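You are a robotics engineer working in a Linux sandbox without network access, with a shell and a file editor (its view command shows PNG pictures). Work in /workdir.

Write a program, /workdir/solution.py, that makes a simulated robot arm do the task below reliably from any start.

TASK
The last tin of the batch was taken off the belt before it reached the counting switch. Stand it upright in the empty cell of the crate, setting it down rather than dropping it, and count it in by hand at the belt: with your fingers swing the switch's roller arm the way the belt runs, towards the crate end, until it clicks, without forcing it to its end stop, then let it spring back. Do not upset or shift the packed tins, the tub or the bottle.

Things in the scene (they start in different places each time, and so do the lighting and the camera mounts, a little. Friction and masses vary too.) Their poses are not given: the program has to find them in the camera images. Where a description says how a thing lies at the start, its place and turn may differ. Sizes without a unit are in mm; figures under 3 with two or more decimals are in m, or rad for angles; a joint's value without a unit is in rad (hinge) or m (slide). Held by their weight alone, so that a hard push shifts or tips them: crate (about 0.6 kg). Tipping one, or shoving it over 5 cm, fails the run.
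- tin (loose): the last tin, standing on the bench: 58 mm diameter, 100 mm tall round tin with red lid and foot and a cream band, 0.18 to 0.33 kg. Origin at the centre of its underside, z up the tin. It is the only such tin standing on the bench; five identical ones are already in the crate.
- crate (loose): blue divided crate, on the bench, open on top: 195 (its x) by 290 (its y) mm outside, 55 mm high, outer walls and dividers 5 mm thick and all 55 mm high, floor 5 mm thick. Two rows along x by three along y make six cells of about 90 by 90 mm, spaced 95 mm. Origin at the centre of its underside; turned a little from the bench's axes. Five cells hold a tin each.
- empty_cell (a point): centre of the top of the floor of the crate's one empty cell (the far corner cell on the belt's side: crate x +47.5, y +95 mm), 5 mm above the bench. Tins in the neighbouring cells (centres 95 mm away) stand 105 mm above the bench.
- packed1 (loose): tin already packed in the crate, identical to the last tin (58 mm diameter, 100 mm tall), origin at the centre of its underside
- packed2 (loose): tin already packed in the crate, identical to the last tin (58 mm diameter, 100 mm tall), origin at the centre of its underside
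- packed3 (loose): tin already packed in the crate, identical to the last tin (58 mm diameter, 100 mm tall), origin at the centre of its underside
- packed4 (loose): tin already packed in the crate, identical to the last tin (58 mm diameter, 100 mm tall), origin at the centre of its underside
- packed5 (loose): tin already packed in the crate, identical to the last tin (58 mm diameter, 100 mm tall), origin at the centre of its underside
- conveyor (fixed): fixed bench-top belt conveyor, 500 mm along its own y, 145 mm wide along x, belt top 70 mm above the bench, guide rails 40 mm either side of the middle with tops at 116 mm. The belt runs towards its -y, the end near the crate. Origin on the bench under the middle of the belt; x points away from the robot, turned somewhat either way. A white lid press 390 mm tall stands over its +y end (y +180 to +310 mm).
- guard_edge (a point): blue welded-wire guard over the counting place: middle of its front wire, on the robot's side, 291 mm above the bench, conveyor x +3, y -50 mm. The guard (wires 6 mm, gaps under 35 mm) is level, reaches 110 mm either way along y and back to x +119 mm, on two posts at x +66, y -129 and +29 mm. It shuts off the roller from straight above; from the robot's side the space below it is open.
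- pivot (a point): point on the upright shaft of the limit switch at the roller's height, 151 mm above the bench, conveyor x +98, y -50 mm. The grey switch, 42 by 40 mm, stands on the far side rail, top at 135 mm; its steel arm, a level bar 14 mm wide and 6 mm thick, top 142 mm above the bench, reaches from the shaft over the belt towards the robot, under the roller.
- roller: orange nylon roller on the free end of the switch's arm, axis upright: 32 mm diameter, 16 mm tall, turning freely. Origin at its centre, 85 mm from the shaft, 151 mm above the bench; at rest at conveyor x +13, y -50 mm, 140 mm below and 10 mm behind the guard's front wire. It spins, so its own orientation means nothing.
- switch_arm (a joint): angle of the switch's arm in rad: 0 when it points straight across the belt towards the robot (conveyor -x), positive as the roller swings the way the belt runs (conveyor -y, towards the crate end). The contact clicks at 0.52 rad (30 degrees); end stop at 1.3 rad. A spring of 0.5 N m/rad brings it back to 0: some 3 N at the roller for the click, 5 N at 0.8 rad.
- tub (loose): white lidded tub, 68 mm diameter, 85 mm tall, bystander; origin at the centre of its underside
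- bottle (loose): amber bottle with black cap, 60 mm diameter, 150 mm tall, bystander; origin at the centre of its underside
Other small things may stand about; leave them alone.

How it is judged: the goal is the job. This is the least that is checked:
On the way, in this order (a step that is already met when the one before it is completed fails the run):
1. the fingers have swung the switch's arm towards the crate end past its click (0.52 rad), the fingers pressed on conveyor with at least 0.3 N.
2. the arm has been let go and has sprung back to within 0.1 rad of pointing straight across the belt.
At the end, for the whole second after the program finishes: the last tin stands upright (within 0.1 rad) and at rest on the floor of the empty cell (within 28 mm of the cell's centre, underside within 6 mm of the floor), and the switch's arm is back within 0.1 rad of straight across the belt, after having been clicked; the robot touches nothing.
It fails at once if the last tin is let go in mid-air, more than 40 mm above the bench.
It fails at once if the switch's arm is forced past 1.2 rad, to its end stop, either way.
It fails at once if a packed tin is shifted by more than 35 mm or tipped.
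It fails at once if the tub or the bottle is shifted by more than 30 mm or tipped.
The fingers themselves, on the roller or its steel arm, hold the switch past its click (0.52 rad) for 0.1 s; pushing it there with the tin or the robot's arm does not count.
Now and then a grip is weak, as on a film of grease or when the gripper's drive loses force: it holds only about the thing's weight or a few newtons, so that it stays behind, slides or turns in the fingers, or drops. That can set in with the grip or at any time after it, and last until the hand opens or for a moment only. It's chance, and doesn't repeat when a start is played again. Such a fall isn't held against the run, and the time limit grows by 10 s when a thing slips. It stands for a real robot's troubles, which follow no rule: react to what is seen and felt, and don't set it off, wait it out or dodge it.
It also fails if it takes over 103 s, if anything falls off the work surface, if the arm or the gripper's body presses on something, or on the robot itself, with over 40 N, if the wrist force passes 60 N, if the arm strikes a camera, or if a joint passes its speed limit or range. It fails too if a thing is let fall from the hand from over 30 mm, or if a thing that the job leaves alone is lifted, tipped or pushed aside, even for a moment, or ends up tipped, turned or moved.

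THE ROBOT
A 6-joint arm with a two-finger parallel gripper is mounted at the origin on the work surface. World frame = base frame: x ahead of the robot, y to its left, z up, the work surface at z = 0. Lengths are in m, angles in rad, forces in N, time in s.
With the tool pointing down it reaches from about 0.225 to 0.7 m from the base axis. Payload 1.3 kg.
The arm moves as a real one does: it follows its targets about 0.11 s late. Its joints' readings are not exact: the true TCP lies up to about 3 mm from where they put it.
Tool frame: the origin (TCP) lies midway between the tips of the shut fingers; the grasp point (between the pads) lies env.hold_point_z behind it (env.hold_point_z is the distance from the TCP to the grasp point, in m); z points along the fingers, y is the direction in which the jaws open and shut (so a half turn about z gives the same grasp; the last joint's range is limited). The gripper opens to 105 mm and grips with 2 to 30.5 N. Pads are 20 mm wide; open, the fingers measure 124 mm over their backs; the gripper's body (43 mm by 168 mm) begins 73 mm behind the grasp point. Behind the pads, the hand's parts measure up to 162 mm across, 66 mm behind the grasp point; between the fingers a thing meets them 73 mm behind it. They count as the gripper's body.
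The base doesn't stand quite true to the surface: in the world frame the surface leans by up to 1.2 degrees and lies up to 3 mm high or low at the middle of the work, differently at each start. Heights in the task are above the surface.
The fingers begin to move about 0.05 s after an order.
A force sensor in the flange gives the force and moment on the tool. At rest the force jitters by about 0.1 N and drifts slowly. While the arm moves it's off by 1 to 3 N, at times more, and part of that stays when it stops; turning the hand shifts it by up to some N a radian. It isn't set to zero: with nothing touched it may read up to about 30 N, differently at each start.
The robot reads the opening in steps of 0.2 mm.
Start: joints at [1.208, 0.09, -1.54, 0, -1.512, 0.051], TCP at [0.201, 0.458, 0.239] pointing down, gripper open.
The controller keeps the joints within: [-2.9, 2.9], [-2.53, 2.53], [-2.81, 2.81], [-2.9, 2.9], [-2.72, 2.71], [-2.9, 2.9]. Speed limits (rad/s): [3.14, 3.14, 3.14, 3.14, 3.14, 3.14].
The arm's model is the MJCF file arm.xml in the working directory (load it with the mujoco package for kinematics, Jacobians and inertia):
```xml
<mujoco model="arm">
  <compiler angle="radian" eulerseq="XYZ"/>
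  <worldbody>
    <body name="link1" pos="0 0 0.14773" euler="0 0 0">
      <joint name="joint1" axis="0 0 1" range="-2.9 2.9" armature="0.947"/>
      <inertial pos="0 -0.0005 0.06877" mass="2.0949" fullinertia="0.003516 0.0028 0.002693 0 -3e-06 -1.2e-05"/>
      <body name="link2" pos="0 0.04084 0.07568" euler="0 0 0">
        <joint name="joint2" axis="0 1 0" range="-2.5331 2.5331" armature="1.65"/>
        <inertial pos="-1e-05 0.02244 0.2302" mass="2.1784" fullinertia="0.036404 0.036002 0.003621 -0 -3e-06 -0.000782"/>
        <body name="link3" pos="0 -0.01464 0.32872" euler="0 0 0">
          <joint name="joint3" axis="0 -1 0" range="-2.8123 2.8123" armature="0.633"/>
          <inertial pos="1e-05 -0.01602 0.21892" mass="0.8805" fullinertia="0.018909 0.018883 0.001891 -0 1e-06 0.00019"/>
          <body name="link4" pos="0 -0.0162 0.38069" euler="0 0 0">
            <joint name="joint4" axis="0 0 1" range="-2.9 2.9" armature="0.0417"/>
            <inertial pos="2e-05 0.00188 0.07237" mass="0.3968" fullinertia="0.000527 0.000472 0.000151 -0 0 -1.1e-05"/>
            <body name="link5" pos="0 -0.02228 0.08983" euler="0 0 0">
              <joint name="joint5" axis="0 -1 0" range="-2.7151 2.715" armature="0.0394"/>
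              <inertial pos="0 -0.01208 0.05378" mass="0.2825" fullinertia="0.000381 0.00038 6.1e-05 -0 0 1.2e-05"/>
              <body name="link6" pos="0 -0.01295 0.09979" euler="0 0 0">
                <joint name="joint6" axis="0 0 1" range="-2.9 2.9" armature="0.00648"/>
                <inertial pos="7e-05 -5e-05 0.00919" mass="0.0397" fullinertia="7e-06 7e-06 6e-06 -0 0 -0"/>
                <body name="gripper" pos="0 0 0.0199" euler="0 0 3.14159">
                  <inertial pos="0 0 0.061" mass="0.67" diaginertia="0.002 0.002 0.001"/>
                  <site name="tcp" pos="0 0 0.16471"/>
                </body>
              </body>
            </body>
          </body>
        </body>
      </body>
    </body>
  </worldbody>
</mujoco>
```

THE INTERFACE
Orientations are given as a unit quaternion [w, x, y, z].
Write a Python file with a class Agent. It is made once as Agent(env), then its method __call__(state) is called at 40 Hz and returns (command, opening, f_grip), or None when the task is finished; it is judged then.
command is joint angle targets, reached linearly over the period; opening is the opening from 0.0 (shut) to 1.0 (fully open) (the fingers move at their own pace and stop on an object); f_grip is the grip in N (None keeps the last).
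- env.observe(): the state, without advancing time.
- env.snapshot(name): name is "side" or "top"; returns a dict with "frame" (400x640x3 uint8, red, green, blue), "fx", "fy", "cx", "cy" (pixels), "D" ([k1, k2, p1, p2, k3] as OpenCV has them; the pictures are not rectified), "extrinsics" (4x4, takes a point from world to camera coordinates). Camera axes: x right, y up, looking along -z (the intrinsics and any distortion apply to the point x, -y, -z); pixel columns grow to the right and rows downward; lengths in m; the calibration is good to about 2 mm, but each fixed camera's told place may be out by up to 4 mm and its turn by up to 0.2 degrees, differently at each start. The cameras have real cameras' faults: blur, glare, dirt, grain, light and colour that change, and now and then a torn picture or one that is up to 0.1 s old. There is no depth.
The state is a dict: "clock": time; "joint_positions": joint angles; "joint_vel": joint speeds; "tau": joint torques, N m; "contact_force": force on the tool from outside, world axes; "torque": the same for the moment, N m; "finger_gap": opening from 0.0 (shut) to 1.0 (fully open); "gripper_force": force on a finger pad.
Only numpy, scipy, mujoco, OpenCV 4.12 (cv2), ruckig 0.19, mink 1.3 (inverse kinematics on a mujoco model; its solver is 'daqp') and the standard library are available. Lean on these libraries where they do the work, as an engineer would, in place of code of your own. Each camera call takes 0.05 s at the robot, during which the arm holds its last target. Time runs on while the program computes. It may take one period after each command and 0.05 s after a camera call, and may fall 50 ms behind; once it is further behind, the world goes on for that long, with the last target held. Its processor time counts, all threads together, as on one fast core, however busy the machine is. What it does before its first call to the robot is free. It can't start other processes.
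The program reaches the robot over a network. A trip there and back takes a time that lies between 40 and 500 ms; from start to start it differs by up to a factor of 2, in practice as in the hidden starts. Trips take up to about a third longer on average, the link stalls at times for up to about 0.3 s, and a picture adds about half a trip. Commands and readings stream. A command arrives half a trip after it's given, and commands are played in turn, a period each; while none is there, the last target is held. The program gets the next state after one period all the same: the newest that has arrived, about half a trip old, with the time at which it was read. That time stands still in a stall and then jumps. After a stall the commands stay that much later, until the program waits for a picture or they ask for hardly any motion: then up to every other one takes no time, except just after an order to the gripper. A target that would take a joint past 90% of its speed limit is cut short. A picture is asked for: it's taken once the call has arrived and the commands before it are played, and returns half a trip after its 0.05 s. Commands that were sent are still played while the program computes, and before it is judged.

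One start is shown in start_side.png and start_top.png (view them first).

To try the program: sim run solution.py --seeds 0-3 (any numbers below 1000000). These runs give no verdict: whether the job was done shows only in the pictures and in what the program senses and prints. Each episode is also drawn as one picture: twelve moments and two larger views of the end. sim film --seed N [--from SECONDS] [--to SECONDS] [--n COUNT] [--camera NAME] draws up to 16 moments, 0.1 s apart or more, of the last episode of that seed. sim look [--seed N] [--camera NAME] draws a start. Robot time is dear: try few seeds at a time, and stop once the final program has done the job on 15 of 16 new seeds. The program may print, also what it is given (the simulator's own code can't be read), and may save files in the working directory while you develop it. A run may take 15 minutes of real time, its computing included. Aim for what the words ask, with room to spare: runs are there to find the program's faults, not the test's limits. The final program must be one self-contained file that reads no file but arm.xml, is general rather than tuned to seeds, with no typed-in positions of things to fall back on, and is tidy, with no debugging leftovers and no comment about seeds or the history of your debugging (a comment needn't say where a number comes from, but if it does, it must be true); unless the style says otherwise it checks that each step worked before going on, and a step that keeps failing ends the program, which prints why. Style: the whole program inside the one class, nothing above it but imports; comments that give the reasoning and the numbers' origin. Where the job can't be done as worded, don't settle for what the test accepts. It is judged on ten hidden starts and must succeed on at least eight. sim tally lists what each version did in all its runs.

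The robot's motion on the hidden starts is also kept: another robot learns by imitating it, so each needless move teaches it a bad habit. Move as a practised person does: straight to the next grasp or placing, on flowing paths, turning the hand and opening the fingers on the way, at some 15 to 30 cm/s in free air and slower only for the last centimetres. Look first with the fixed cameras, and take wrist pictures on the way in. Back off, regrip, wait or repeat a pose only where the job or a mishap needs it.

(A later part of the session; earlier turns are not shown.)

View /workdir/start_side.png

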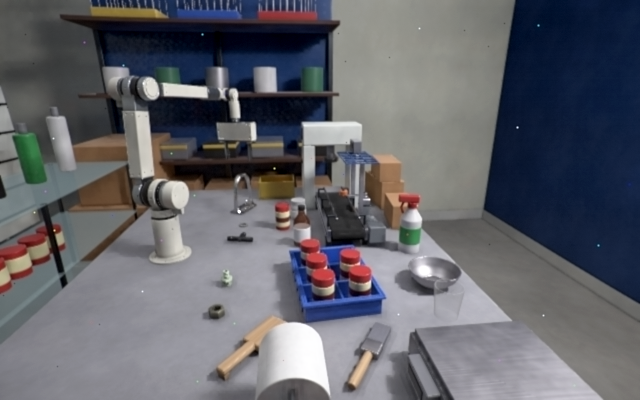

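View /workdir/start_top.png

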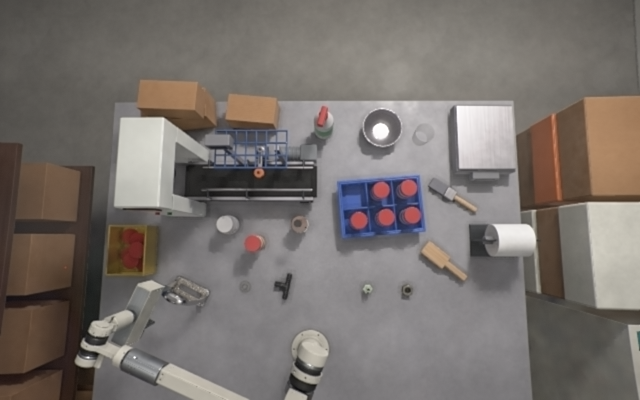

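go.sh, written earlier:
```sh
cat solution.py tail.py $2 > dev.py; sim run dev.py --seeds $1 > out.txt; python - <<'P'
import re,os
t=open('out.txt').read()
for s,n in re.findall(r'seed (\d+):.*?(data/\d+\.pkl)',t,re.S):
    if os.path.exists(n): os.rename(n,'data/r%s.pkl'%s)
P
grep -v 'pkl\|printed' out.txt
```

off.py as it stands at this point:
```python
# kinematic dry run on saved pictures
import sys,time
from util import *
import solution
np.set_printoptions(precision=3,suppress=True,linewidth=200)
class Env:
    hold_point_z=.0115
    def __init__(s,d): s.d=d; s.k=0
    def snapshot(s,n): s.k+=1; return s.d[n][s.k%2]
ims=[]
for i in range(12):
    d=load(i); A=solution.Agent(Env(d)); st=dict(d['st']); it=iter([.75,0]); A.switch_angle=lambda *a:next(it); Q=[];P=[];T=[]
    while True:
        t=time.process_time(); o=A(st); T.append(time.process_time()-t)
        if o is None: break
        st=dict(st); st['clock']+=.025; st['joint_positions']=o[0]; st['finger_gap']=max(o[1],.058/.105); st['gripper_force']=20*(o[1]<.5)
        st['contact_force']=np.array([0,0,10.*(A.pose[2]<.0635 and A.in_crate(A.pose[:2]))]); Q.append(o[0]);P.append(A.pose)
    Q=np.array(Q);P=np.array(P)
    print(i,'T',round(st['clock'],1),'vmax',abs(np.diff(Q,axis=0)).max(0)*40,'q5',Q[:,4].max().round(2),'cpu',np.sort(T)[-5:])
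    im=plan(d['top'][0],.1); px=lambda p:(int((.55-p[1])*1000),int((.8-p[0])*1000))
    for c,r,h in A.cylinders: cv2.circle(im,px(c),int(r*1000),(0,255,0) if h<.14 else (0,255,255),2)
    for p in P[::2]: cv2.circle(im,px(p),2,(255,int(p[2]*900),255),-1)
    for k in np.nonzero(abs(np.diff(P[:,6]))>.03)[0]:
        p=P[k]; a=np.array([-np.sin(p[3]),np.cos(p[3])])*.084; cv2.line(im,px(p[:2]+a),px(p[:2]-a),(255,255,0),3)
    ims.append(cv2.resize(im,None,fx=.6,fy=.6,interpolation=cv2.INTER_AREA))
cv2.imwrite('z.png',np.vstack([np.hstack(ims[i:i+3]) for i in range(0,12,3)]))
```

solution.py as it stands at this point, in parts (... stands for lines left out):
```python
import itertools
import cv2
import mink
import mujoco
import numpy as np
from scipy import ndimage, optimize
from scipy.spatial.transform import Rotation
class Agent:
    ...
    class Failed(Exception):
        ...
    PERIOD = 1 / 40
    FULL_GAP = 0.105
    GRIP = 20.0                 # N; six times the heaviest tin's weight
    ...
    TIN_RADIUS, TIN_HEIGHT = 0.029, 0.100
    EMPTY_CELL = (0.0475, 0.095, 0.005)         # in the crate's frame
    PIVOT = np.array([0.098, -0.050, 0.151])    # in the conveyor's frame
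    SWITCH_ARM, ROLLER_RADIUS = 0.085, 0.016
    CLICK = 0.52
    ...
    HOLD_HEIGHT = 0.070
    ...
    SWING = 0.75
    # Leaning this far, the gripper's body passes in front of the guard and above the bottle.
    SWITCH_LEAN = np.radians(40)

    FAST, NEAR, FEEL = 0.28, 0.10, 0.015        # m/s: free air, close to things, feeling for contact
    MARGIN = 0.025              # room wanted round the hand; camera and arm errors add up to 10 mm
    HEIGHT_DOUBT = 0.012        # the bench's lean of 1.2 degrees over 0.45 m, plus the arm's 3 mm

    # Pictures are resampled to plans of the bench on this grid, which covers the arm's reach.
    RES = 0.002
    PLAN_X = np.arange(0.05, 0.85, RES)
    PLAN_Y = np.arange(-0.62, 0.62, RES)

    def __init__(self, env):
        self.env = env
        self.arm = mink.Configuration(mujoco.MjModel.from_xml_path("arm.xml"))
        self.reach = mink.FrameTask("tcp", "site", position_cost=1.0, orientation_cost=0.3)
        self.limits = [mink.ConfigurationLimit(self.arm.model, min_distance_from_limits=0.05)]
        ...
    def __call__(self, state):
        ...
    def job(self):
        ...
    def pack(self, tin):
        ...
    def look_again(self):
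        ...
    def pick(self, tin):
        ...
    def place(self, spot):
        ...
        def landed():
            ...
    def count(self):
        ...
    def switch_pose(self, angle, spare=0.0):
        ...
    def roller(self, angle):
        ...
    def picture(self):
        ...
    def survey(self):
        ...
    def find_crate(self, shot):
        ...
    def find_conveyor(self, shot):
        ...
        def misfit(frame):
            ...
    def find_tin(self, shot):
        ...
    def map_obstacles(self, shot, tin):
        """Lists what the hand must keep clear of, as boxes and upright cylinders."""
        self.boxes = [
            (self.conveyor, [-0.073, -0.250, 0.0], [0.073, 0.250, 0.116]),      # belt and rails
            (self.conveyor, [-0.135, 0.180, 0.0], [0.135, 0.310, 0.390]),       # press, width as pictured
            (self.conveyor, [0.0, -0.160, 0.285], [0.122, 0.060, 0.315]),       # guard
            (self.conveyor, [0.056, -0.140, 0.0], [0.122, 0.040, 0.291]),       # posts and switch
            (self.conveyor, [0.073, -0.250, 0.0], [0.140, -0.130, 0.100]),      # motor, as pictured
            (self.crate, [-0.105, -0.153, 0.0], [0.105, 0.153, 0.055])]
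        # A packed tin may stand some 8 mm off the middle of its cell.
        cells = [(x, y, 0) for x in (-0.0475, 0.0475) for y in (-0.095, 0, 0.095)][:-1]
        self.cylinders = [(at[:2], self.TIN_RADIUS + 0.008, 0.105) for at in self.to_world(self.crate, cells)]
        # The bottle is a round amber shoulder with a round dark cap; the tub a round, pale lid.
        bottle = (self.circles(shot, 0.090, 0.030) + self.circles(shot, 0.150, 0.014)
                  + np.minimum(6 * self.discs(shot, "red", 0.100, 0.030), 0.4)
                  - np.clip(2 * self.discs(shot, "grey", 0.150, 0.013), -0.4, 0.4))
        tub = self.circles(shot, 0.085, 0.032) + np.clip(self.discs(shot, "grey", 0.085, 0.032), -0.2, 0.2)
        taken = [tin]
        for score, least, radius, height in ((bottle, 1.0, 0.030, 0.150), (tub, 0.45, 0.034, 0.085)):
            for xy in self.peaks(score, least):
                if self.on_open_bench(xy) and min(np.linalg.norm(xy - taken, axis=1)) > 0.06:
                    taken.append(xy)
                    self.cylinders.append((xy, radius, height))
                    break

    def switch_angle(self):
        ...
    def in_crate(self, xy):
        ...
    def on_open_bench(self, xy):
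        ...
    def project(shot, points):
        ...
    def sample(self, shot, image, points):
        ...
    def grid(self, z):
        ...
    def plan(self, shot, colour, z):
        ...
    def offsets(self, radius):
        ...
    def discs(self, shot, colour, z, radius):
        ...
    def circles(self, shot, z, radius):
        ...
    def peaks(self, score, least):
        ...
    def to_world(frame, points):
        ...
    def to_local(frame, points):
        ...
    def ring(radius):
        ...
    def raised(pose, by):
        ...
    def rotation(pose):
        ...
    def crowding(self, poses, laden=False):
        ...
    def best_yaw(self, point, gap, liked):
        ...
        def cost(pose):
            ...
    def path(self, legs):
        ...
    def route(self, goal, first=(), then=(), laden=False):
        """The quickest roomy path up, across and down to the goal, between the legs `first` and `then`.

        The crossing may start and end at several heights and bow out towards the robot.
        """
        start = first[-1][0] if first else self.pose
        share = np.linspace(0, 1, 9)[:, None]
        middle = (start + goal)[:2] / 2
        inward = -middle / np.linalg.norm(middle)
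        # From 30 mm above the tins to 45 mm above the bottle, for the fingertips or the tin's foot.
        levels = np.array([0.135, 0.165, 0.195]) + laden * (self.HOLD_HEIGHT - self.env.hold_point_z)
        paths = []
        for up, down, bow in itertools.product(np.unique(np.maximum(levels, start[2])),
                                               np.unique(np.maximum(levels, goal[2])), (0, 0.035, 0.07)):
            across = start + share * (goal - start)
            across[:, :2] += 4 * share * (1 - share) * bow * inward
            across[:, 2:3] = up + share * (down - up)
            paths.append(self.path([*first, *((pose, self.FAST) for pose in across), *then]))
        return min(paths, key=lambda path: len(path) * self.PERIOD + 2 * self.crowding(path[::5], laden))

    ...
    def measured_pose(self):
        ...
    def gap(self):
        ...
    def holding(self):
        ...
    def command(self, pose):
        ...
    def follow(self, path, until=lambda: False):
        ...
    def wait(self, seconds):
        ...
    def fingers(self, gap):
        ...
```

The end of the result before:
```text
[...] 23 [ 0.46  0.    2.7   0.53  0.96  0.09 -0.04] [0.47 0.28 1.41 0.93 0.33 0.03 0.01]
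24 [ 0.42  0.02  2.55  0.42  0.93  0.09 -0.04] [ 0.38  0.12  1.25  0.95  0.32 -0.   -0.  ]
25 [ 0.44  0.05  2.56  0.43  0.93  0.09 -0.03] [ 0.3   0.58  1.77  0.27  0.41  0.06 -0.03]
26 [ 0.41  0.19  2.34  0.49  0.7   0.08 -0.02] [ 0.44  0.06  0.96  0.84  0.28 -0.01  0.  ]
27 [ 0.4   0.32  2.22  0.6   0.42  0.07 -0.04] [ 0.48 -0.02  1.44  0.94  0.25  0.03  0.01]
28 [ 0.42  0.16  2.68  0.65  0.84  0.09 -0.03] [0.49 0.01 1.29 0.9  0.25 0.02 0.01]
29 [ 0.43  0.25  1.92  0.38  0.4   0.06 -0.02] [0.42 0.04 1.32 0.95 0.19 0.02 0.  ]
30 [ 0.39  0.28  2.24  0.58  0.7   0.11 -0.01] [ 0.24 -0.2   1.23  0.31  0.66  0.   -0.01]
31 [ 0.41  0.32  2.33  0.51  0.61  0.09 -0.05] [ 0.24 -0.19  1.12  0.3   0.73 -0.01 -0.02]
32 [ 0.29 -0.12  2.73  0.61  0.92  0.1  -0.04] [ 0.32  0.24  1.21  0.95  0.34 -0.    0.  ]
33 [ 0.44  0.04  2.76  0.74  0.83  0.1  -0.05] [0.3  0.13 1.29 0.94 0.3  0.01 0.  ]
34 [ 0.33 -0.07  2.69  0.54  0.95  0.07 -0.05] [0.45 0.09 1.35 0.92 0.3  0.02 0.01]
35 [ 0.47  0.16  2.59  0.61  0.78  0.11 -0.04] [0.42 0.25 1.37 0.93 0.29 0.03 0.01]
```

```bash
cd /workdir; python - <<'E'
s=open('solution.py').read()
s=s.replace("""                  + np.minimum(6 * self.discs(shot, "red", 0.100, 0.030), 0.4)
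                  - np.clip(2 * self.discs(shot, "grey", 0.150, 0.013), -0.4, 0.4))""","""                  + np.minimum(12 * self.discs(shot, "red", 0.100, 0.030), 0.8)
                  - np.clip(15 * self.discs(shot, "red", 0.150, 0.011), -0.4, 1.0))""")
s=s.replace("(bottle, 1.0,","(bottle, 1.3,")
s=s.replace("if self.on_open_bench(xy) and min(np","if xy[1] > self.crate[1] and self.on_open_bench(xy) and min(np")
s=s.replace("np.arange(-0.62, 0.62, RES)","np.arange(-0.62, 0.53, RES)").replace("which covers the arm's reach","which covers the work area")
s=s.replace("""            paths.append(self.path([*first, *((pose, self.FAST) for pose in across), *then]))
        return min(paths, key=lambda path: len(path) * self.PERIOD + 2 * self.crowding(path[::5], laden))""","""            paths.append(self.path([*first, *((pose, self.FAST) for pose in [*across, goal]), *then]))

        def cost(path):
            arrival = np.argmax(np.linalg.norm(path[:, :3] - goal[:3], axis=1) < 0.02) or len(path)
            return len(path) * self.PERIOD + 2 * self.crowding(path[:arrival + 4:4], laden)

        return min(paths, key=cost)""")
open('solution.py','w').write(s)
E
sed -i 's/^for i in range(12):/for i in range(int(sys.argv[1]),int(sys.argv[1])+12):/' off.py; python off.py 0 | grep -v 'angle\|landed\|Done'; bash go.sh 0-1; ls pics
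```

```text
0 T 12.3 vmax [0.786 0.697 0.698 0.738 0.574 1.384] q5 -0.45 cpu [0.001 0.001 0.039 0.066 0.342]
1 T 13.2 vmax [0.656 0.513 0.548 0.583 0.6   1.282] q5 -0.7 cpu [0.001 0.001 0.043 0.095 0.347]
2 T 11.9 vmax [0.695 0.629 0.694 0.932 0.607 1.757] q5 -0.53 cpu [0.    0.001 0.032 0.074 0.313]
3 T 12.0 vmax [0.673 0.78  0.964 0.895 0.677 1.618] q5 -0.46 cpu [0.001 0.001 0.034 0.081 0.316]
4 T 12.1 vmax [0.686 0.469 0.505 0.767 0.584 1.543] q5 -0.53 cpu [0.    0.001 0.037 0.067 0.326]
5 T 12.0 vmax [0.655 0.526 0.518 0.849 0.58  1.488] q5 -0.46 cpu [0.001 0.001 0.03  0.085 0.289]
6 T 11.9 vmax [0.661 0.916 1.19  0.516 0.751 1.101] q5 -0.45 cpu [0.001 0.001 0.033 0.087 0.342]
7 T 11.7 vmax [0.706 0.577 0.591 0.807 0.578 1.663] q5 -0.6 cpu [0.001 0.001 0.033 0.066 0.314]
8 T 12.6 vmax [0.92  0.935 1.038 0.714 0.612 1.811] q5 -0.77 cpu [0.001 0.001 0.037 0.105 0.328]
9 T 11.9 vmax [0.669 0.438 0.452 0.714 0.612 1.756] q5 -0.73 cpu [0.001 0.001 0.036 0.09  0.332]
10 T 11.7 vmax [0.736 0.415 0.448 0.886 0.577 2.019] q5 -0.62 cpu [0.001 0.001 0.033 0.091 0.336]
11 T 11.9 vmax [0.699 0.764 0.89  0.921 0.682 1.713] q5 -0.46 cpu [0.001 0.001 0.03  0.083 0.324]
seed 0: ran (23.91 s, 0.24 s of it while the program computed)
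  peaks (forces smoothed over 0.04 s; joint_speed as a share of its limit): {'wrist_N': 14.57, 'joint_speed': 0.43}
    The tin slipped out of the fingers.
    landed -0.001988487145253612 15.075
    angle 0.8100000000000009 19.675
    angle -0.009999999999999731 21.85
    Done: the tin stands in its cell and has been counted.
seed 1: ran (19.91 s, 0.33 s of it while the program computed)
  peaks (forces smoothed over 0.04 s; joint_speed as a share of its limit): {'wrist_N': 22.23, 'joint_speed': 0.41}
    landed -0.0007585143781237008 9.9417
    angle 0.6200000000000008 15.25
    angle 0.010000000000000286 17.575
    Done: the tin stands in its cell and has been counted.
seed 0 drawn, picture: /workdir/pics/film_38_0.png
seed 1 drawn, picture: /workdir/pics/film_38_1.png
2 run
film_38_0.png
film_38_1.png
look_1.png
```

View /workdir/pics/film_38_0.png

```bash
cd /workdir; cat > lg.py <<'E'
import sys,pickle,numpy as np,solution
np.set_printoptions(precision=1,suppress=True,linewidth=200,floatmode='fixed')
d=pickle.load(open('data/r%s.pkl'%sys.argv[1],'rb')); A=solution.Agent(None)
for st,p,o in d['log'][::int(sys.argv[4])]:
    if float(sys.argv[2])<=st['clock']<=float(sys.argv[3]):
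        A.state=st; m=A.measured_pose()
        print('%.2f'%st['clock'],'cz %.1f cg %.0f'%(p[2]*1e3,p[6]*1e3),m[:3]*1e3,'g %.1f %.1f'%(m[6]*1e3,st['gripper_force']),st['contact_force'],st['torque']*100)
E
python lg.py 0 4 21.9 4; echo; python lg.py 1 9.5 11 2;python lg.py 1 14 16 3
```

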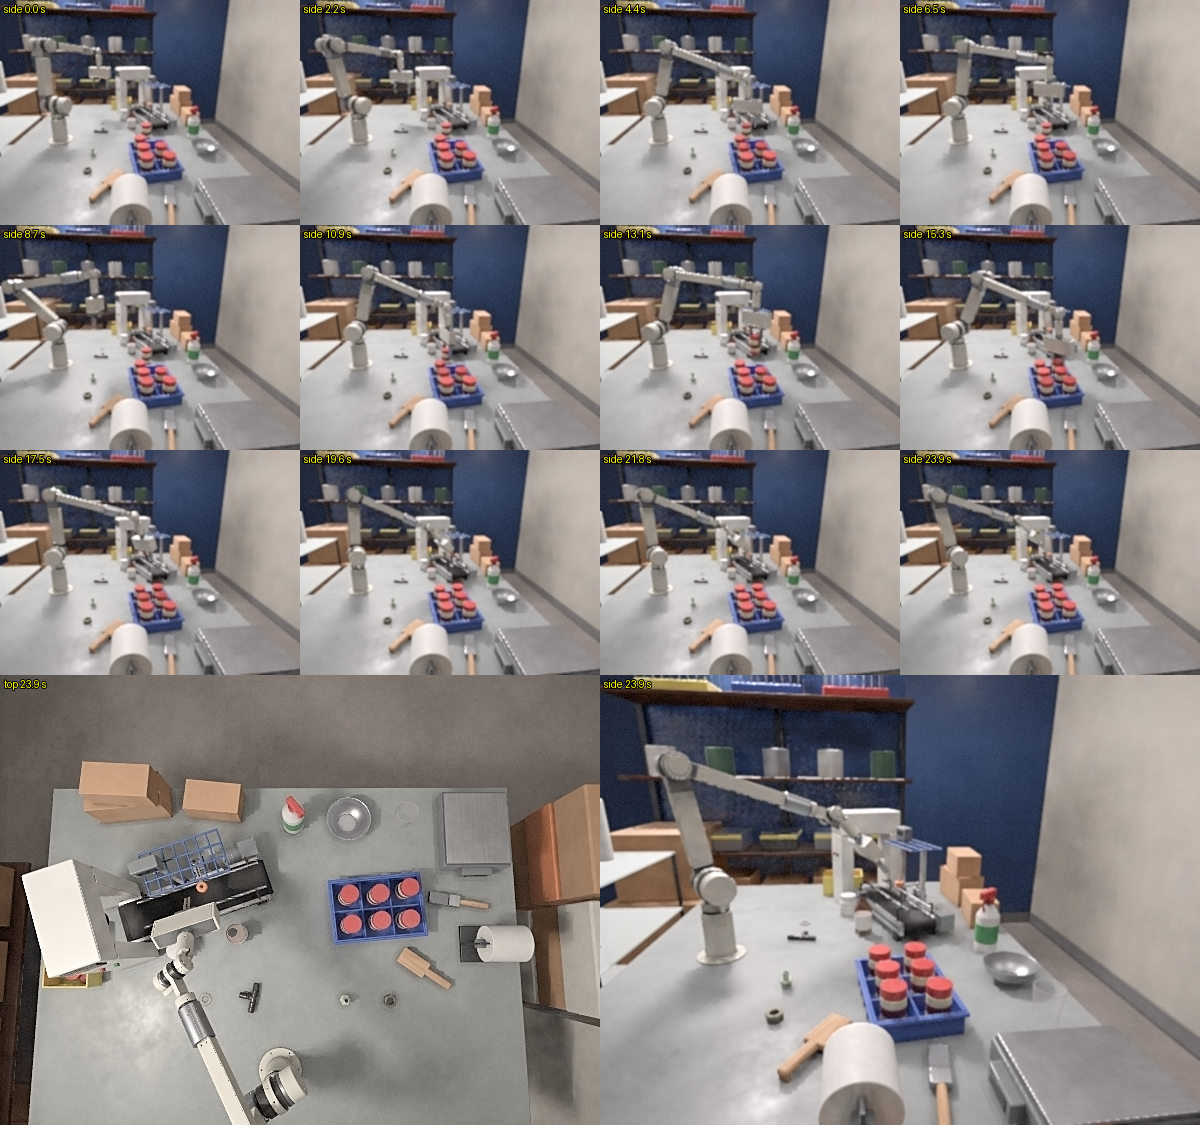

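```text
4.11 cz 70.0 cg 90 [513.8 -28.5 124.9] g 90.3 0.0 [  4.5   6.2 -10.5] [ 12.8 -23.5  -7.1]
4.17 cz 63.3 cg 90 [517.7 -31.3 117.4] g 90.1 0.0 [  3.4   5.9 -11.2] [ 16.1 -22.1  -6.8]
4.26 cz 59.7 cg 90 [521.6 -33.3 106.4] g 90.1 0.0 [  4.4   5.7 -10.9] [ 14.1 -22.6  -7.0]
4.38 cz 58.6 cg 90 [524.3 -33.7  93.4] g 89.9 0.0 [  2.5   7.0 -11.3] [ 15.2 -18.0  -6.1]
4.49 cz 58.5 cg 90 [523.8 -33.7  81.2] g 89.9 0.0 [  3.8   7.1 -11.2] [ 16.2 -19.9  -7.0]
4.59 cz 58.5 cg 0 [523.3 -33.8  71.2] g 89.9 0.0 [  3.8   6.7 -11.6] [ 16.6 -17.6  -6.7]
4.67 cz 58.5 cg 0 [523.0 -33.9  65.0] g 89.9 0.0 [  3.3   6.7 -11.5] [ 18.2 -19.6  -7.0]
4.72 cz 58.5 cg 0 [522.9 -34.0  62.3] g 89.9 0.0 [  3.7   6.8 -11.2] [ 17.3 -19.2  -7.3]
4.90 cz 58.5 cg 0 [523.1 -34.0  58.9] g 89.9 0.0 [  3.6   6.8 -11.3] [ 15.8 -20.2  -6.6]
4.95 cz 58.5 cg 0 [523.1 -34.0  58.8] g 87.5 0.0 [  3.6   6.9 -11.4] [ 16.2 -19.9  -7.4]
5.05 cz 58.5 cg 0 [523.2 -34.0  58.8] g 68.9 0.0 [  3.1   6.7 -11.2] [ 15.7 -19.1  -6.2]
5.18 cz 58.7 cg 0 [523.2 -33.9  58.6] g 57.7 20.0 [  3.9   6.5 -11.0] [ 15.1 -22.7  -6.8]
5.22 cz 61.4 cg 0 [523.2 -33.9  58.6] g 57.7 20.0 [  3.7   6.5 -10.9] [ 16.0 -21.9  -6.8]
5.39 cz 70.9 cg 0 [523.2 -33.9  58.6] g 57.7 18.6 [  3.3   6.6 -10.6] [ 20.4 -14.1  -6.4]
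5.52 cz 89.4 cg 0 [523.2 -33.9  58.6] g 57.7 18.6 [  3.3   6.4 -10.6] [ 19.9 -14.9  -7.6]
5.56 cz 114.7 cg 0 [523.2 -33.9  58.6] g 57.7 18.6 [  3.6   6.5 -10.6] [ 19.6 -14.4  -6.5]
5.65 cz 142.1 cg 0 [523.2 -33.9  58.6] g 57.7 18.6 [  3.4   6.7 -10.5] [ 18.7 -16.3  -7.0]
5.81 cz 166.4 cg 0 [518.5 -33.8  61.0] g 57.7 18.6 [  3.7   7.3 -14.5] [ 14.7 -25.9  -7.6]
5.91 cz 183.4 cg 0 [518.5 -33.8  76.4] g 57.7 18.6 [  3.5   6.3 -13.5] [ 16.7 -15.8  -8.3]
5.97 cz 191.4 cg 0 [519.2 -33.8  91.5] g 57.5 18.6 [  3.6   6.5 -12.8] [ 17.5 -16.7  -7.6]
6.09 cz 193.3 cg 0 [522.3 -33.9 119.4] g 18.9 0.0 [  4.7   7.2 -11.3] [ 15.6 -26.7  -7.9]
6.19 cz 193.4 cg 0 [521.2 -34.4 136.8] g 2.3 0.0 [  3.3   5.9 -12.0] [ 14.9 -20.0  -7.5]
6.30 cz 193.5 cg 0 [522.7 -38.4 161.2] g 0.5 0.0 [  2.3   6.5 -11.0] [ 21.2 -19.4  -7.3]
6.42 cz 193.8 cg 1 [526.4 -51.8 182.0] g 0.5 0.0 [  1.8   7.8 -11.8] [ 21.2 -16.2  -6.6]
6.48 cz 195.1 cg 3 [529.3 -64.3 190.1] g 0.5 0.0 [  2.9   6.6 -10.5] [ 17.6 -21.3  -7.5]
6.60 cz 198.1 cg 7 [533.6 -86.5 194.4] g 0.5 0.0 [  3.8   5.4 -11.1] [ 10.4 -20.4  -8.1]
6.70 cz 202.5 cg 14 [534.9 -95.6 193.8] g 0.5 0.0 [  5.0   6.7 -11.2] [ 12.9 -22.7  -8.2]
6.78 cz 207.5 cg 22 [534.9 -96.9 193.3] g 0.5 0.0 [  3.5   7.1 -11.6] [ 15.4 -18.7  -7.4]
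6.90 cz 212.6 cg 31 [533.3 -96.6 193.1] g 1.3 0.0 [ 4.4  6.5 -9.7] [ 15.6 -24.8  -7.3]
6.95 cz 217.7 cg 39 [529.5 -96.1 193.3] g 2.6 0.0 [  4.5   6.3 -10.8] [ 13.8 -24.8  -6.6]
7.04 cz 222.8 cg 47 [517.2 -94.5 195.1] g 6.7 0.0 [  5.2   6.0 -10.6] [ 14.7 -26.1  -6.7]
7.21 cz 227.9 cg 55 [480.3 -88.4 202.5] g 18.2 0.0 [  5.2   6.2 -11.3] [ 11.2 -25.2  -7.4]
7.31 cz 233.1 cg 63 [453.7 -83.5 207.9] g 26.2 0.0 [  6.3   6.1 -11.3] [  9.6 -24.7  -7.3]
7.39 cz 238.2 cg 71 [431.2 -79.3 212.5] g 33.1 0.0 [ 5.8  6.1 -9.6] [  9.4 -25.2  -7.4]
7.52 cz 243.0 cg 79 [397.3 -73.1 219.2] g 43.2 0.0 [  7.1   4.9 -11.5] [  5.8 -25.5  -7.1]
7.61 cz 246.8 cg 85 [372.4 -68.5 224.0] g 50.7 0.0 [  6.6   4.7 -12.1] [  6.3 -22.8  -7.7]
7.71 cz 249.1 cg 89 [345.3 -63.5 229.4] g 58.8 0.0 [  6.9   5.1 -11.7] [  3.2 -24.9  -5.9]
7.80 cz 249.9 cg 90 [320.5 -58.9 234.2] g 66.1 0.0 [  7.8   4.2 -11.1] [  1.3 -23.0  -6.3]
7.90 cz 250.0 cg 90 [293.7 -53.9 239.5] g 74.1 0.0 [  7.7   4.4 -10.5] [ -0.1 -23.5  -5.9]
8.52 cz 250.0 cg 90 [236.5 -43.0 250.0] g 89.9 0.0 [  7.7   1.8 -11.2] [ -3.0 -22.9  -6.5]
8.64 cz 249.3 cg 90 [236.3 -42.9 250.0] g 89.9 0.0 [  7.6   1.7 -11.1] [ -2.2 -21.6  -6.0]
8.75 cz 246.6 cg 90 [236.2 -42.9 250.0] g 89.9 0.0 [  7.8   1.8 -11.3] [ -2.7 -21.5  -5.7]
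8.84 cz 240.5 cg 90 [236.2 -42.9 250.0] g 89.9 0.0 [  7.9   1.8 -11.0] [ -2.1 -21.7  -5.6]
8.94 cz 231.7 cg 90 [236.2 -42.9 250.0] g 89.9 0.0 [  8.0   1.7 -11.2] [ -2.8 -21.6  -5.7]
8.97 cz 221.4 cg 90 [236.2 -42.8 250.0] g 89.9 0.0 [  7.9   1.3 -11.1] [ -2.8 -22.1  -6.1]
9.07 cz 211.1 cg 90 [238.8 -42.7 248.7] g 89.9 0.0 [  6.8   1.2 -10.5] [ -5.1 -16.9  -5.0]
9.25 cz 200.7 cg 90 [259.5 -42.2 239.7] g 89.9 0.0 [  7.0   2.0 -10.6] [ -1.9 -17.1  -5.8]
9.35 cz 190.3 cg 90 [280.8 -41.7 231.3] g 89.9 0.0 [  7.9   2.2 -11.6] [ -1.3 -20.6  -6.3]
9.44 cz 179.9 cg 90 [303.2 -41.2 222.3] g 89.9 0.0 [ 7.2  3.2 -9.8] [ -0.4 -22.2  -4.7]
9.53 cz 169.5 cg 90 [325.2 -40.6 213.3] g 89.9 0.0 [  7.8   2.6 -11.6] [ -1.3 -20.8  -5.5]
9.61 cz 159.1 cg 90 [344.2 -40.2 205.9] g 89.9 0.0 [ 8.7  2.0 -9.7] [  0.1 -20.9  -6.3]
9.71 cz 147.9 cg 90 [368.1 -39.6 196.0] g 89.9 0.0 [  7.2   2.8 -12.0] [  0.5 -24.5  -5.8]
9.82 cz 134.6 cg 90 [390.8 -39.0 187.1] g 89.9 0.0 [  7.3   3.4 -11.5] [  2.5 -21.1  -5.9]
9.88 cz 120.1 cg 90 [405.0 -38.7 181.9] g 89.9 0.0 [  6.5   3.2 -10.7] [ -0.1 -20.2  -5.4]
9.97 cz 106.3 cg 90 [430.6 -38.1 171.8] g 89.9 0.0 [  5.4   4.0 -11.4] [  1.3 -21.5  -6.0]
10.15 cz 94.6 cg 90 [475.4 -37.1 153.3] g 89.9 0.0 [  7.4   4.9 -11.6] [  2.8 -24.4  -7.1]
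10.23 cz 84.4 cg 90 [494.0 -36.6 143.1] g 89.9 0.0 [  6.4   4.7 -10.8] [  2.5 -28.2  -6.0]
10.33 cz 74.7 cg 90 [509.7 -36.2 129.8] g 89.9 0.0 [  8.0   3.8 -11.6] [  3.5 -26.5  -6.3]
10.44 cz 66.5 cg 90 [518.9 -36.0 114.3] g 89.9 0.0 [  6.9   5.2 -11.0] [  3.8 -24.4  -5.3]
10.54 cz 61.2 cg 90 [523.5 -36.0 102.9] g 89.9 0.0 [  7.9   3.6 -10.5] [  3.1 -24.1  -6.1]
10.63 cz 58.9 cg 90 [525.2 -36.0  93.7] g 89.9 0.0 [  8.0   2.9 -10.7] [  1.0 -24.1  -6.7]
10.73 cz 58.5 cg 90 [524.9 -36.0  82.9] g 89.9 0.0 [  7.2   3.6 -11.1] [  4.1 -21.7  -5.6]
10.84 cz 58.5 cg 0 [524.3 -36.0  72.1] g 89.9 0.0 [  7.0   3.8 -11.3] [  4.9 -22.7  -6.7]
10.95 cz 58.5 cg 0 [523.9 -36.0  64.1] g 89.9 0.0 [  7.7   3.8 -11.7] [  3.3 -24.9  -7.3]
11.04 cz 58.5 cg 0 [523.9 -36.0  60.4] g 89.9 0.0 [  7.2   3.8 -11.2] [  3.6 -23.3  -7.1]
11.12 cz 58.5 cg 0 [524.0 -36.0  59.0] g 89.9 0.0 [  6.8   3.6 -11.5] [  2.8 -22.6  -5.9]
11.22 cz 58.5 cg 0 [524.2 -36.0  58.8] g 80.8 0.0 [  6.9   3.7 -11.3] [  1.4 -22.6  -6.5]
11.32 cz 58.5 cg 0 [524.2 -36.0  58.8] g 61.6 0.0 [  6.4   3.6 -11.6] [  1.6 -21.3  -5.9]
11.44 cz 58.7 cg 0 [524.3 -36.0  58.8] g 57.7 20.0 [  6.6   3.9 -11.2] [  6.1 -20.2  -5.6]
11.55 cz 61.4 cg 0 [524.3 -35.9  58.8] g 57.7 20.0 [  6.8   4.2 -11.0] [  5.4 -20.8  -5.1]
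11.62 cz 70.9 cg 0 [524.3 -36.0  58.8] g 57.7 20.0 [  6.4   4.0 -10.9] [  5.8 -21.4  -6.0]
11.72 cz 89.4 cg 0 [524.3 -36.0  58.8] g 57.7 20.0 [  6.6   4.0 -10.7] [  5.7 -22.6  -5.9]
11.79 cz 114.7 cg 0 [524.3 -36.0  58.8] g 57.7 20.0 [  7.0   4.0 -11.1] [  4.9 -23.7  -5.7]
11.94 cz 142.1 cg 0 [523.8 -35.9  58.8] g 57.7 20.0 [  8.1   4.4 -11.5] [  8.9 -41.4  -7.7]
12.02 cz 166.4 cg 0 [520.7 -35.9  59.1] g 57.7 20.0 [  7.1   3.0 -16.0] [  0.3 -26.7  -6.3]
12.12 cz 183.4 cg 0 [518.0 -35.8  68.7] g 57.7 20.0 [  7.3   3.8 -15.8] [  4.1 -24.1  -6.4]
12.22 cz 191.4 cg 0 [519.5 -35.9  92.4] g 57.7 20.0 [  7.1   4.1 -14.3] [  4.4 -28.9  -7.1]
12.34 cz 193.4 cg 0 [520.8 -35.9 123.7] g 57.7 20.0 [  7.1   4.7 -14.1] [  4.1 -25.0  -7.1]
12.43 cz 193.5 cg 0 [522.0 -36.7 147.8] g 57.7 20.0 [  6.8   5.5 -13.7] [ 12.3 -27.1  -7.8]
12.55 cz 193.5 cg 0 [524.7 -45.0 172.0] g 57.7 20.0 [  6.8   6.3 -12.8] [ 15.4 -25.9  -8.0]
12.65 cz 192.2 cg 0 [528.5 -61.2 186.4] g 57.7 20.0 [  7.0   5.8 -13.0] [ 15.6 -25.0  -8.2]
12.75 cz 185.7 cg 0 [533.4 -84.2 192.1] g 57.7 20.0 [  5.3   4.5 -12.6] [  6.7 -25.5  -7.4]
12.82 cz 171.6 cg 0 [ 536.3 -100.6  192.6] g 57.7 20.0 [  5.7   5.0 -14.4] [ 11.6 -24.3  -7.3]
12.93 cz 152.8 cg 0 [ 542.3 -131.4  192.4] g 57.7 20.0 [  6.0   5.5 -14.3] [ 12.4 -24.0  -7.2]
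13.03 cz 135.4 cg 0 [ 547.8 -158.4  192.0] g 57.7 20.0 [  6.2   5.4 -13.6] [  9.7 -25.7  -7.2]
13.13 cz 122.4 cg 0 [ 552.8 -182.7  189.0] g 57.7 20.0 [  5.7   5.2 -12.9] [  3.9 -29.0  -7.2]
13.25 cz 112.0 cg 0 [ 556.7 -202.8  177.2] g 57.7 20.0 [  5.2   5.7 -13.7] [  4.6 -26.1  -6.1]
13.34 cz 102.0 cg 0 [ 559.4 -211.2  163.4] g 57.7 20.0 [  5.6   5.7 -13.3] [  7.9 -26.2  -6.8]
13.45 cz 92.2 cg 0 [ 560.4 -214.3  144.9] g 57.7 20.0 [  4.7   7.0 -13.0] [ 12.9 -23.5  -6.4]
13.53 cz 83.6 cg 0 [ 560.2 -214.5  131.7] g 57.7 20.0 [  4.8   7.5 -15.1] [ 15.5 -23.5  -8.4]
13.63 cz 77.5 cg 0 [ 560.2 -214.8  119.3] g 57.7 20.0 [  4.6   5.6 -14.9] [ 10.6 -23.6  -7.2]
13.72 cz 73.9 cg 0 [ 560.4 -215.3  109.7] g 57.7 20.0 [  4.7   6.6 -14.3] [ 14.7 -26.1  -7.0]
13.84 cz 72.0 cg 0 [ 560.1 -215.8   98.4] g 57.7 20.0 [  4.4   5.9 -13.7] [ 14.2 -21.5  -7.4]
13.94 cz 70.5 cg 0 [ 560.2 -216.1   89.7] g 57.7 20.0 [  3.7   6.2 -14.2] [ 14.6 -21.9  -6.2]
14.03 cz 69.0 cg 0 [ 559.9 -216.2   82.3] g 57.7 20.0 [  4.7   6.8 -14.1] [ 16.5 -24.5  -7.0]
14.13 cz 67.5 cg 0 [ 559.7 -216.2   76.5] g 57.7 20.0 [  4.9   6.4 -14.4] [ 14.7 -23.0  -7.5]
14.16 cz 66.0 cg 0 [ 559.7 -216.2   75.5] g 57.7 20.0 [  5.0   6.6 -14.1] [ 16.0 -23.0  -7.6]
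14.25 cz 64.5 cg 0 [ 559.8 -216.3   73.1] g 57.7 20.0 [  4.9   6.3 -13.8] [ 15.0 -22.9  -8.1]
14.37 cz 63.0 cg 0 [ 560.1 -216.4   71.4] g 57.7 20.0 [  4.7   6.3 -13.8] [ 14.3 -24.0  -6.8]
14.53 cz 61.5 cg 0 [ 560.0 -216.4   68.8] g 57.7 20.0 [  5.2   6.1 -13.5] [ 13.5 -22.6  -6.5]
14.62 cz 60.0 cg 0 [ 560.0 -216.3   67.5] g 57.7 20.0 [  5.0   5.8 -14.0] [ 12.6 -22.9  -6.8]
14.72 cz 58.5 cg 0 [ 559.9 -216.3   65.8] g 57.7 20.0 [  4.8   6.0 -14.2] [ 14.1 -22.9  -6.7]
14.82 cz 57.0 cg 0 [ 559.9 -216.3   64.3] g 57.7 20.0 [  4.9   6.3 -13.9] [ 14.4 -24.0  -7.2]
14.93 cz 55.5 cg 0 [ 559.9 -216.3   62.7] g 57.7 20.0 [  5.4   5.8 -14.4] [ 14.3 -24.9  -8.1]
15.03 cz 54.0 cg 0 [ 560.0 -216.4   61.6] g 57.7 20.0 [  4.0   6.0 -11.2] [17.5 -8.5 -5.1]
15.15 cz 54.0 cg 80 [ 560.7 -216.7   61.5] g 57.7 20.0 [ 1.9  6.5 -7.1] [33.2 23.9 -2.9]
15.25 cz 54.0 cg 80 [ 561.3 -216.9   61.4] g 57.7 20.0 [ 1.5  6.8 -2.4] [49.5 54.6 -2.0]
15.35 cz 54.0 cg 80 [ 561.8 -217.1   61.4] g 57.7 20.1 [0.8 6.9 0.4] [68.4 81.7 -1.8]
15.42 cz 54.0 cg 80 [ 562.2 -217.2   61.3] g 57.7 20.1 [-0.4  7.4  2.5] [ 80.8 100.5  -1.0]
15.52 cz 54.0 cg 80 [ 562.6 -217.3   58.7] g 64.0 0.0 [  4.6   5.4 -10.7] [ 10.3 -24.2  -6.7]
15.65 cz 54.1 cg 80 [ 560.0 -216.5   53.9] g 78.8 0.0 [  6.1   5.9 -11.6] [ 13.8 -24.5  -8.4]
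15.74 cz 56.1 cg 80 [ 559.9 -216.4   53.7] g 79.8 0.0 [  6.1   6.5 -11.1] [ 12.8 -25.0  -8.4]
15.84 cz 62.9 cg 80 [ 559.9 -216.4   53.6] g 80.0 0.0 [  5.9   6.7 -11.4] [ 13.2 -26.1  -9.0]
15.93 cz 76.1 cg 80 [ 559.9 -216.4   53.7] g 80.0 0.0 [  5.9   6.6 -11.4] [ 13.5 -25.7  -7.8]
15.99 cz 94.3 cg 80 [ 559.9 -216.4   53.6] g 80.0 0.0 [  5.7   6.6 -11.1] [ 13.6 -25.9  -8.2]
16.14 cz 113.1 cg 79 [ 559.8 -216.4   53.6] g 80.0 0.0 [  6.3   6.5 -11.2] [ 12.6 -27.4  -8.0]
16.25 cz 128.0 cg 77 [ 557.4 -215.6   53.8] g 80.0 0.1 [  5.6   5.6 -11.6] [  8.7 -27.0  -8.2]
16.31 cz 137.3 cg 74 [ 556.1 -215.1   56.7] g 80.0 0.0 [  4.5   5.4 -12.2] [ 11.5 -20.0  -7.4]
16.38 cz 142.4 cg 70 [ 556.5 -215.3   66.6] g 80.0 0.0 [  4.4   5.7 -12.7] [ 11.8 -24.0  -7.6]
16.54 cz 145.9 cg 65 [ 558.7 -215.5   97.8] g 79.7 0.0 [  4.9   6.4 -11.5] [ 10.7 -24.8  -7.2]
16.63 cz 149.4 cg 60 [ 558.9 -211.1  114.9] g 78.7 0.0 [  4.7   6.3 -12.4] [ 10.2 -16.8  -6.8]
16.69 cz 152.8 cg 56 [ 560.4 -205.1  125.6] g 77.4 0.0 [  3.9   6.1 -11.0] [  4.9 -21.2  -5.9]
16.79 cz 156.2 cg 51 [ 559.8 -187.3  137.6] g 74.0 0.0 [  5.4   5.4 -11.4] [  6.0 -20.0  -6.3]
16.92 cz 159.7 cg 46 [ 557.6 -156.0  144.5] g 68.6 0.0 [  5.6   5.6 -11.6] [  7.5 -17.0  -5.7]
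17.02 cz 163.1 cg 42 [ 555.4 -126.1  148.4] g 63.5 0.0 [ 5.1  6.1 -9.2] [  8.2 -12.2  -5.0]
17.14 cz 166.5 cg 37 [553.3 -93.6 152.5] g 58.2 0.0 [  6.2   6.9 -10.0] [ 6.6 -7.4 -4.5]
17.23 cz 170.0 cg 32 [551.7 -68.2 155.8] g 53.9 0.0 [  6.2   4.6 -10.3] [ 3.5 -5.0 -4.0]
17.32 cz 173.4 cg 28 [550.3 -45.0 158.8] g 49.8 0.0 [  5.4   5.3 -10.4] [ 0.5 -1.9 -4.0]
17.39 cz 176.8 cg 23 [549.0 -24.2 161.4] g 46.4 0.0 [  6.2   5.1 -10.4] [ 0.2 -0.5 -4.4]
17.54 cz 180.3 cg 18 [546.3  17.9 166.6] g 39.4 0.0 [  6.2   6.5 -11.0] [ 1.9  5.1 -2.3]
17.64 cz 183.7 cg 14 [544.6  45.7 170.1] g 34.7 0.0 [  7.2   5.7 -10.4] [-5.2  8.3 -4.0]
17.75 cz 187.0 cg 9 [542.7  75.7 173.9] g 29.6 0.0 [ 5.8  4.9 -9.5] [-3.7 12.5 -1.7]
17.82 cz 188.8 cg 5 [541.3  96.5 176.6] g 26.1 0.0 [ 6.7  4.6 -8.8] [-5.3 14.4 -1.8]
17.89 cz 187.2 cg 2 [540.1 115.0 178.9] g 23.0 0.0 [ 7.2  6.4 -9.2] [-6.2 15.7 -2.9]
18.04 cz 181.4 cg 0 [537.5 156.5 184.2] g 16.0 0.0 [ 6.2  4.5 -8.5] [-8.0 19.1 -3.0]
18.12 cz 172.5 cg 0 [536.0 179.5 187.1] g 12.1 0.0 [ 5.8  4.4 -9.0] [-9.1 24.2 -1.2]
18.24 cz 162.7 cg 0 [534.3 210.7 191.3] g 6.8 0.0 [ 4.4  3.2 -9.6] [-10.4  29.7   0.5]
18.32 cz 153.3 cg 0 [534.4 230.4 195.2] g 3.7 0.0 [ 6.3  4.3 -6.6] [-10.9  28.3  -0.0]
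18.38 cz 145.9 cg 0 [535.2 240.1 195.5] g 2.4 0.0 [ 6.4  5.3 -6.2] [-7.9 28.6  1.3]
18.54 cz 141.7 cg 0 [540.8 257.6 182.8] g 0.5 0.0 [ 5.3  4.6 -7.1] [-11.1  33.1   1.5]
18.62 cz 140.2 cg 0 [546.6 261.5 174.9] g 0.5 0.0 [ 5.0  5.5 -8.8] [-11.6  33.5   1.9]
18.75 cz 140.0 cg 0 [555.2 266.1 163.5] g 0.5 0.0 [ 5.8  3.9 -7.4] [-12.9  32.2  -0.7]
18.84 cz 140.0 cg 0 [561.8 267.4 155.5] g 0.5 0.0 [ 5.4  4.8 -8.2] [-11.6  31.7  -1.1]
18.94 cz 140.0 cg 0 [568.5 265.7 148.1] g 0.5 0.0 [ 6.4  4.5 -8.0] [-12.8  32.0  -0.2]
19.02 cz 140.0 cg 0 [572.4 262.0 143.9] g 0.5 0.0 [ 6.0  3.8 -8.4] [-11.9  31.6   1.1]
19.09 cz 140.0 cg 0 [575.9 256.6 141.7] g 0.5 0.0 [ 5.8  4.0 -8.5] [-11.1  32.1  -0.8]
19.19 cz 140.0 cg 0 [580.4 248.4 141.2] g 0.5 0.4 [ 4.4  5.6 -7.8] [-3.3 37.5  9.3]
19.33 cz 140.0 cg 0 [587.3 236.7 141.1] g 0.5 0.9 [ 4.2  5.4 -9.2] [ 6.6 44.2 18.0]
19.45 cz 140.0 cg 0 [594.2 228.0 141.0] g 0.5 1.3 [ 4.6  7.4 -8.1] [17.3 47.4 26.4]
19.52 cz 140.0 cg 0 [598.5 223.5 140.9] g 0.5 1.7 [ 2.5  6.2 -6.9] [12.2 81.6 31.1]
19.65 cz 140.0 cg 0 [606.6 215.5 140.3] g 0.5 3.2 [-1.6  4.7 -4.9] [ -5.5 102.5  21.2]
20.26 cz 140.0 cg 0 [614.6 209.7 140.2] g 0.5 3.4 [-1.6  4.9 -5.3] [ -0.7 106.3  26.8]
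20.37 cz 140.0 cg 0 [614.6 209.7 140.2] g 0.5 3.4 [-1.9  4.6 -5.1] [ -1.7 105.4  27.3]
20.47 cz 140.0 cg 0 [614.6 209.8 140.2] g 0.5 3.4 [-1.8  4.5 -5.4] [ -1.3 106.2  26.0]
20.57 cz 140.0 cg 0 [614.6 209.8 140.2] g 0.5 3.4 [-1.8  4.7 -5.4] [ -1.3 106.0  27.2]
20.65 cz 140.0 cg 0 [614.6 209.7 140.2] g 0.5 3.4 [-1.7  4.9 -5.2] [ -1.1 104.8  26.3]
20.73 cz 140.0 cg 0 [614.6 209.7 140.2] g 0.5 3.4 [-1.8  5.0 -5.3] [ -1.0 105.7  26.3]
20.82 cz 140.0 cg 0 [614.6 209.7 140.3] g 0.5 3.2 [-1.6  4.6 -5.8] [ -1.7 109.1  27.2]
20.89 cz 140.1 cg 0 [613.7 210.5 140.0] g 0.5 4.0 [-2.3  2.0 -4.0] [-24.1  95.5   6.8]
21.07 cz 141.2 cg 0 [606.5 215.8 140.1] g 0.5 3.5 [-0.8  1.9 -3.8] [-22.9  87.5   2.3]
21.15 cz 145.6 cg 0 [602.3 219.7 140.2] g 0.5 3.1 [-0.2  2.8 -3.7] [-18.9  80.7   4.1]
21.23 cz 154.9 cg 0 [597.1 225.7 140.5] g 0.5 1.8 [ 4.4  4.4 -6.6] [ 4.5 51.9 17.1]
21.32 cz 167.8 cg 0 [592.3 232.7 140.6] g 0.5 0.9 [ 5.0  6.6 -8.1] [10.1 36.5 19.0]
21.45 cz 180.5 cg 0 [585.5 243.8 140.8] g 0.5 0.4 [ 5.6  5.0 -8.4] [-2.3 36.3  9.2]
21.55 cz 189.0 cg 0 [580.1 251.3 141.5] g 0.5 0.1 [ 5.7  4.9 -8.5] [-10.7  33.2  -0.2]
21.68 cz 192.8 cg 0 [571.1 257.8 147.4] g 0.5 0.0 [ 6.3  4.5 -8.7] [-12.7  31.8  -1.3]
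21.77 cz 193.6 cg 0 [560.8 259.7 157.6] g 0.5 0.0 [ 6.7  5.1 -8.5] [-12.8  31.0  -1.0]

9.53 cz 57.7 cg 0 [ 513.5 -268.9   67.6] g 57.7 20.0 [-0.5 -7.0 -5.5] [ -4.1   4.1 -10.1]
9.55 cz 57.0 cg 0 [ 513.5 -268.8   67.2] g 57.7 20.0 [-0.1 -6.5 -5.3] [ -4.7   5.0 -10.5]
9.58 cz 56.2 cg 0 [ 513.5 -268.8   66.7] g 57.7 20.0 [-0.6 -6.5 -5.1] [ -4.3   4.6 -10.0]
9.63 cz 55.5 cg 0 [ 513.4 -268.8   65.9] g 57.7 20.0 [-0.3 -6.7 -5.3] [ -4.0   4.0 -10.3]
9.68 cz 54.7 cg 0 [ 513.4 -268.8   65.2] g 57.7 20.0 [-0.0 -6.9 -5.3] [-4.0  5.0 -9.3]
9.73 cz 54.0 cg 0 [ 513.4 -268.8   64.4] g 57.7 20.0 [-0.2 -6.7 -4.8] [-3.6  4.3 -9.3]
9.78 cz 53.2 cg 0 [ 513.4 -268.8   63.6] g 57.7 20.0 [-0.7 -7.1 -5.0] [ -4.2   3.8 -10.4]
9.83 cz 52.5 cg 0 [ 513.5 -268.8   63.2] g 57.7 20.0 [-1.2 -6.8 -2.2] [ 8.1 22.6 -9.6]
9.88 cz 51.7 cg 0 [ 513.7 -268.9   63.0] g 57.7 20.0 [-1.7 -6.4 -1.8] [17.0 30.8 -9.4]
9.94 cz 51.3 cg 80 [ 514.1 -269.1   62.7] g 57.7 20.0 [-2.0 -6.3 -1.1] [18.9 33.7 -8.7]
9.99 cz 51.3 cg 80 [ 514.4 -269.3   62.5] g 57.7 20.0 [-2.3 -6.6  0.5] [ 23.7  40.1 -10.2]
10.04 cz 51.3 cg 80 [ 514.6 -269.3   62.2] g 57.7 20.0 [-1.5 -6.2  1.6] [ 39.1  45.1 -11.2]
10.09 cz 51.3 cg 80 [ 514.6 -269.3   61.4] g 57.7 20.0 [-1.2 -5.6  1.4] [ 40.8  42.4 -10.4]
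10.17 cz 51.3 cg 80 [ 514.6 -269.3   60.6] g 57.7 20.1 [-2.6 -5.2  7.7] [63.6 74.7 -9.4]
10.22 cz 51.3 cg 80 [ 514.6 -269.4   60.7] g 57.7 20.1 [-3.4 -4.6  8.4] [ 80.1 102.2  -9.7]
10.27 cz 51.3 cg 80 [ 514.9 -269.5   60.6] g 57.7 20.1 [-3.7 -4.7 10.1] [ 84.3 110.2  -9.0]
10.32 cz 51.3 cg 80 [ 515.2 -269.6   60.6] g 57.7 20.1 [-4.5 -4.4 12.5] [ 95.0 126.5  -7.7]
10.38 cz 51.3 cg 80 [ 515.5 -269.8   60.6] g 57.7 20.2 [-4.8 -3.9 14.0] [104.5 139.1  -7.0]
10.43 cz 51.3 cg 80 [ 515.7 -269.9   60.6] g 57.7 20.2 [-5.3 -3.6 16.0] [113.2 150.1  -7.6]
10.47 cz 51.3 cg 80 [ 516.0 -270.0   60.6] g 57.7 20.2 [-5.5 -3.2 17.4] [122.6 162.8  -6.9]
10.50 cz 51.3 cg 80 [ 516.1 -270.1   60.6] g 57.7 20.2 [-5.7 -3.0 18.5] [128.2 166.3  -6.5]
10.55 cz 51.3 cg 80 [ 516.4 -270.2   60.6] g 57.7 20.2 [-6.0 -2.7 19.6] [135.9 177.8  -6.0]
10.60 cz 51.3 cg 80 [ 516.8 -270.4   57.4] g 62.7 0.0 [ 1.5 -6.7 -2.8] [ -3.7  -0.0 -10.0]
10.65 cz 51.3 cg 80 [ 514.8 -269.5   53.6] g 71.7 2.0 [ 0.3 -7.6 -1.3] [-26.8 -23.8 -16.9]
10.70 cz 51.4 cg 80 [ 515.5 -270.5   53.5] g 77.1 3.2 [  3.1 -12.0   3.8] [-70.7 -45.6 -13.5]
10.75 cz 51.7 cg 80 [ 515.4 -270.7   53.5] g 79.0 3.3 [  2.7 -11.3   3.9] [-62.3 -32.4 -12.0]
10.80 cz 52.6 cg 80 [ 515.4 -270.8   53.5] g 79.7 3.4 [  2.6 -11.6   4.0] [-60.9 -35.8 -12.1]
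10.85 cz 54.6 cg 80 [ 515.3 -270.8   53.5] g 79.8 3.4 [  2.8 -11.3   4.0] [-60.9 -37.6 -12.7]
10.92 cz 57.9 cg 80 [ 515.3 -270.9   53.5] g 80.0 3.4 [  3.0 -11.4   3.8] [-60.9 -36.8 -13.4]
10.97 cz 62.9 cg 80 [ 515.3 -270.9   53.5] g 80.0 3.4 [  3.0 -11.4   4.0] [-59.9 -37.3 -12.8]
14.04 cz 147.9 cg 0 [560.9 300.1 191.0] g 5.7 0.0 [-3.6 -7.2 -3.2] [ 11.9  32.7 -13.6]
14.08 cz 143.7 cg 0 [561.9 309.6 191.5] g 4.6 0.0 [-3.2 -6.4 -3.9] [ 12.2  33.6 -11.3]
14.16 cz 141.2 cg 0 [564.2 324.0 191.6] g 2.8 0.0 [-4.0 -5.7 -2.9] [ 11.1  34.5 -12.1]
14.23 cz 140.2 cg 0 [567.5 335.4 189.8] g 1.5 0.0 [-4.9 -6.1 -3.0] [ 13.5  34.2 -10.1]
14.35 cz 140.0 cg 0 [574.6 345.1 182.7] g 0.5 0.0 [-4.2 -7.0 -3.7] [  8.5  32.4 -14.8]
14.43 cz 140.0 cg 0 [579.8 348.2 176.0] g 0.5 0.0 [-4.1 -5.9 -4.8] [11.9 36.1 -9.7]
14.48 cz 140.0 cg 0 [584.5 348.5 169.9] g 0.5 0.0 [-5.3 -5.5 -5.1] [ 11.1  34.7 -11.9]
14.56 cz 140.0 cg 0 [590.9 347.7 161.9] g 0.5 0.0 [-4.5 -5.2 -4.7] [ 10.5  35.6 -11.2]
14.63 cz 140.0 cg 0 [596.9 346.2 154.4] g 0.5 0.0 [-4.2 -5.7 -4.4] [ 10.0  34.3 -11.3]
14.71 cz 140.0 cg 0 [601.8 343.7 148.0] g 0.5 0.0 [-3.9 -5.7 -4.3] [ 10.3  35.0 -11.2]
14.78 cz 140.0 cg 0 [606.1 340.7 145.1] g 0.5 0.0 [-3.9 -6.3 -4.6] [ 11.9  33.6 -11.2]
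14.86 cz 140.0 cg 0 [608.8 336.2 142.7] g 0.5 0.0 [-4.0 -5.6 -3.7] [ 12.4  32.1 -10.0]
14.93 cz 140.0 cg 0 [608.8 329.1 138.4] g 0.5 0.0 [-4.8 -6.0 -4.8] [ 10.2  37.4 -12.7]
14.99 cz 140.0 cg 0 [608.6 323.2 137.3] g 0.5 0.0 [-4.2 -6.2 -4.4] [ 11.5  38.4 -12.7]
15.06 cz 140.0 cg 0 [608.9 316.7 137.7] g 0.5 0.4 [-4.2 -4.8 -5.3] [22.1 44.7 -3.9]
15.13 cz 140.0 cg 0 [609.6 309.4 138.4] g 0.5 0.6 [-4.5 -5.2 -5.4] [27.4 48.1  1.0]
15.20 cz 140.0 cg 0 [610.7 303.1 138.8] g 0.5 0.8 [-4.3 -4.7 -7.3] [34.7 54.3  7.7]
```

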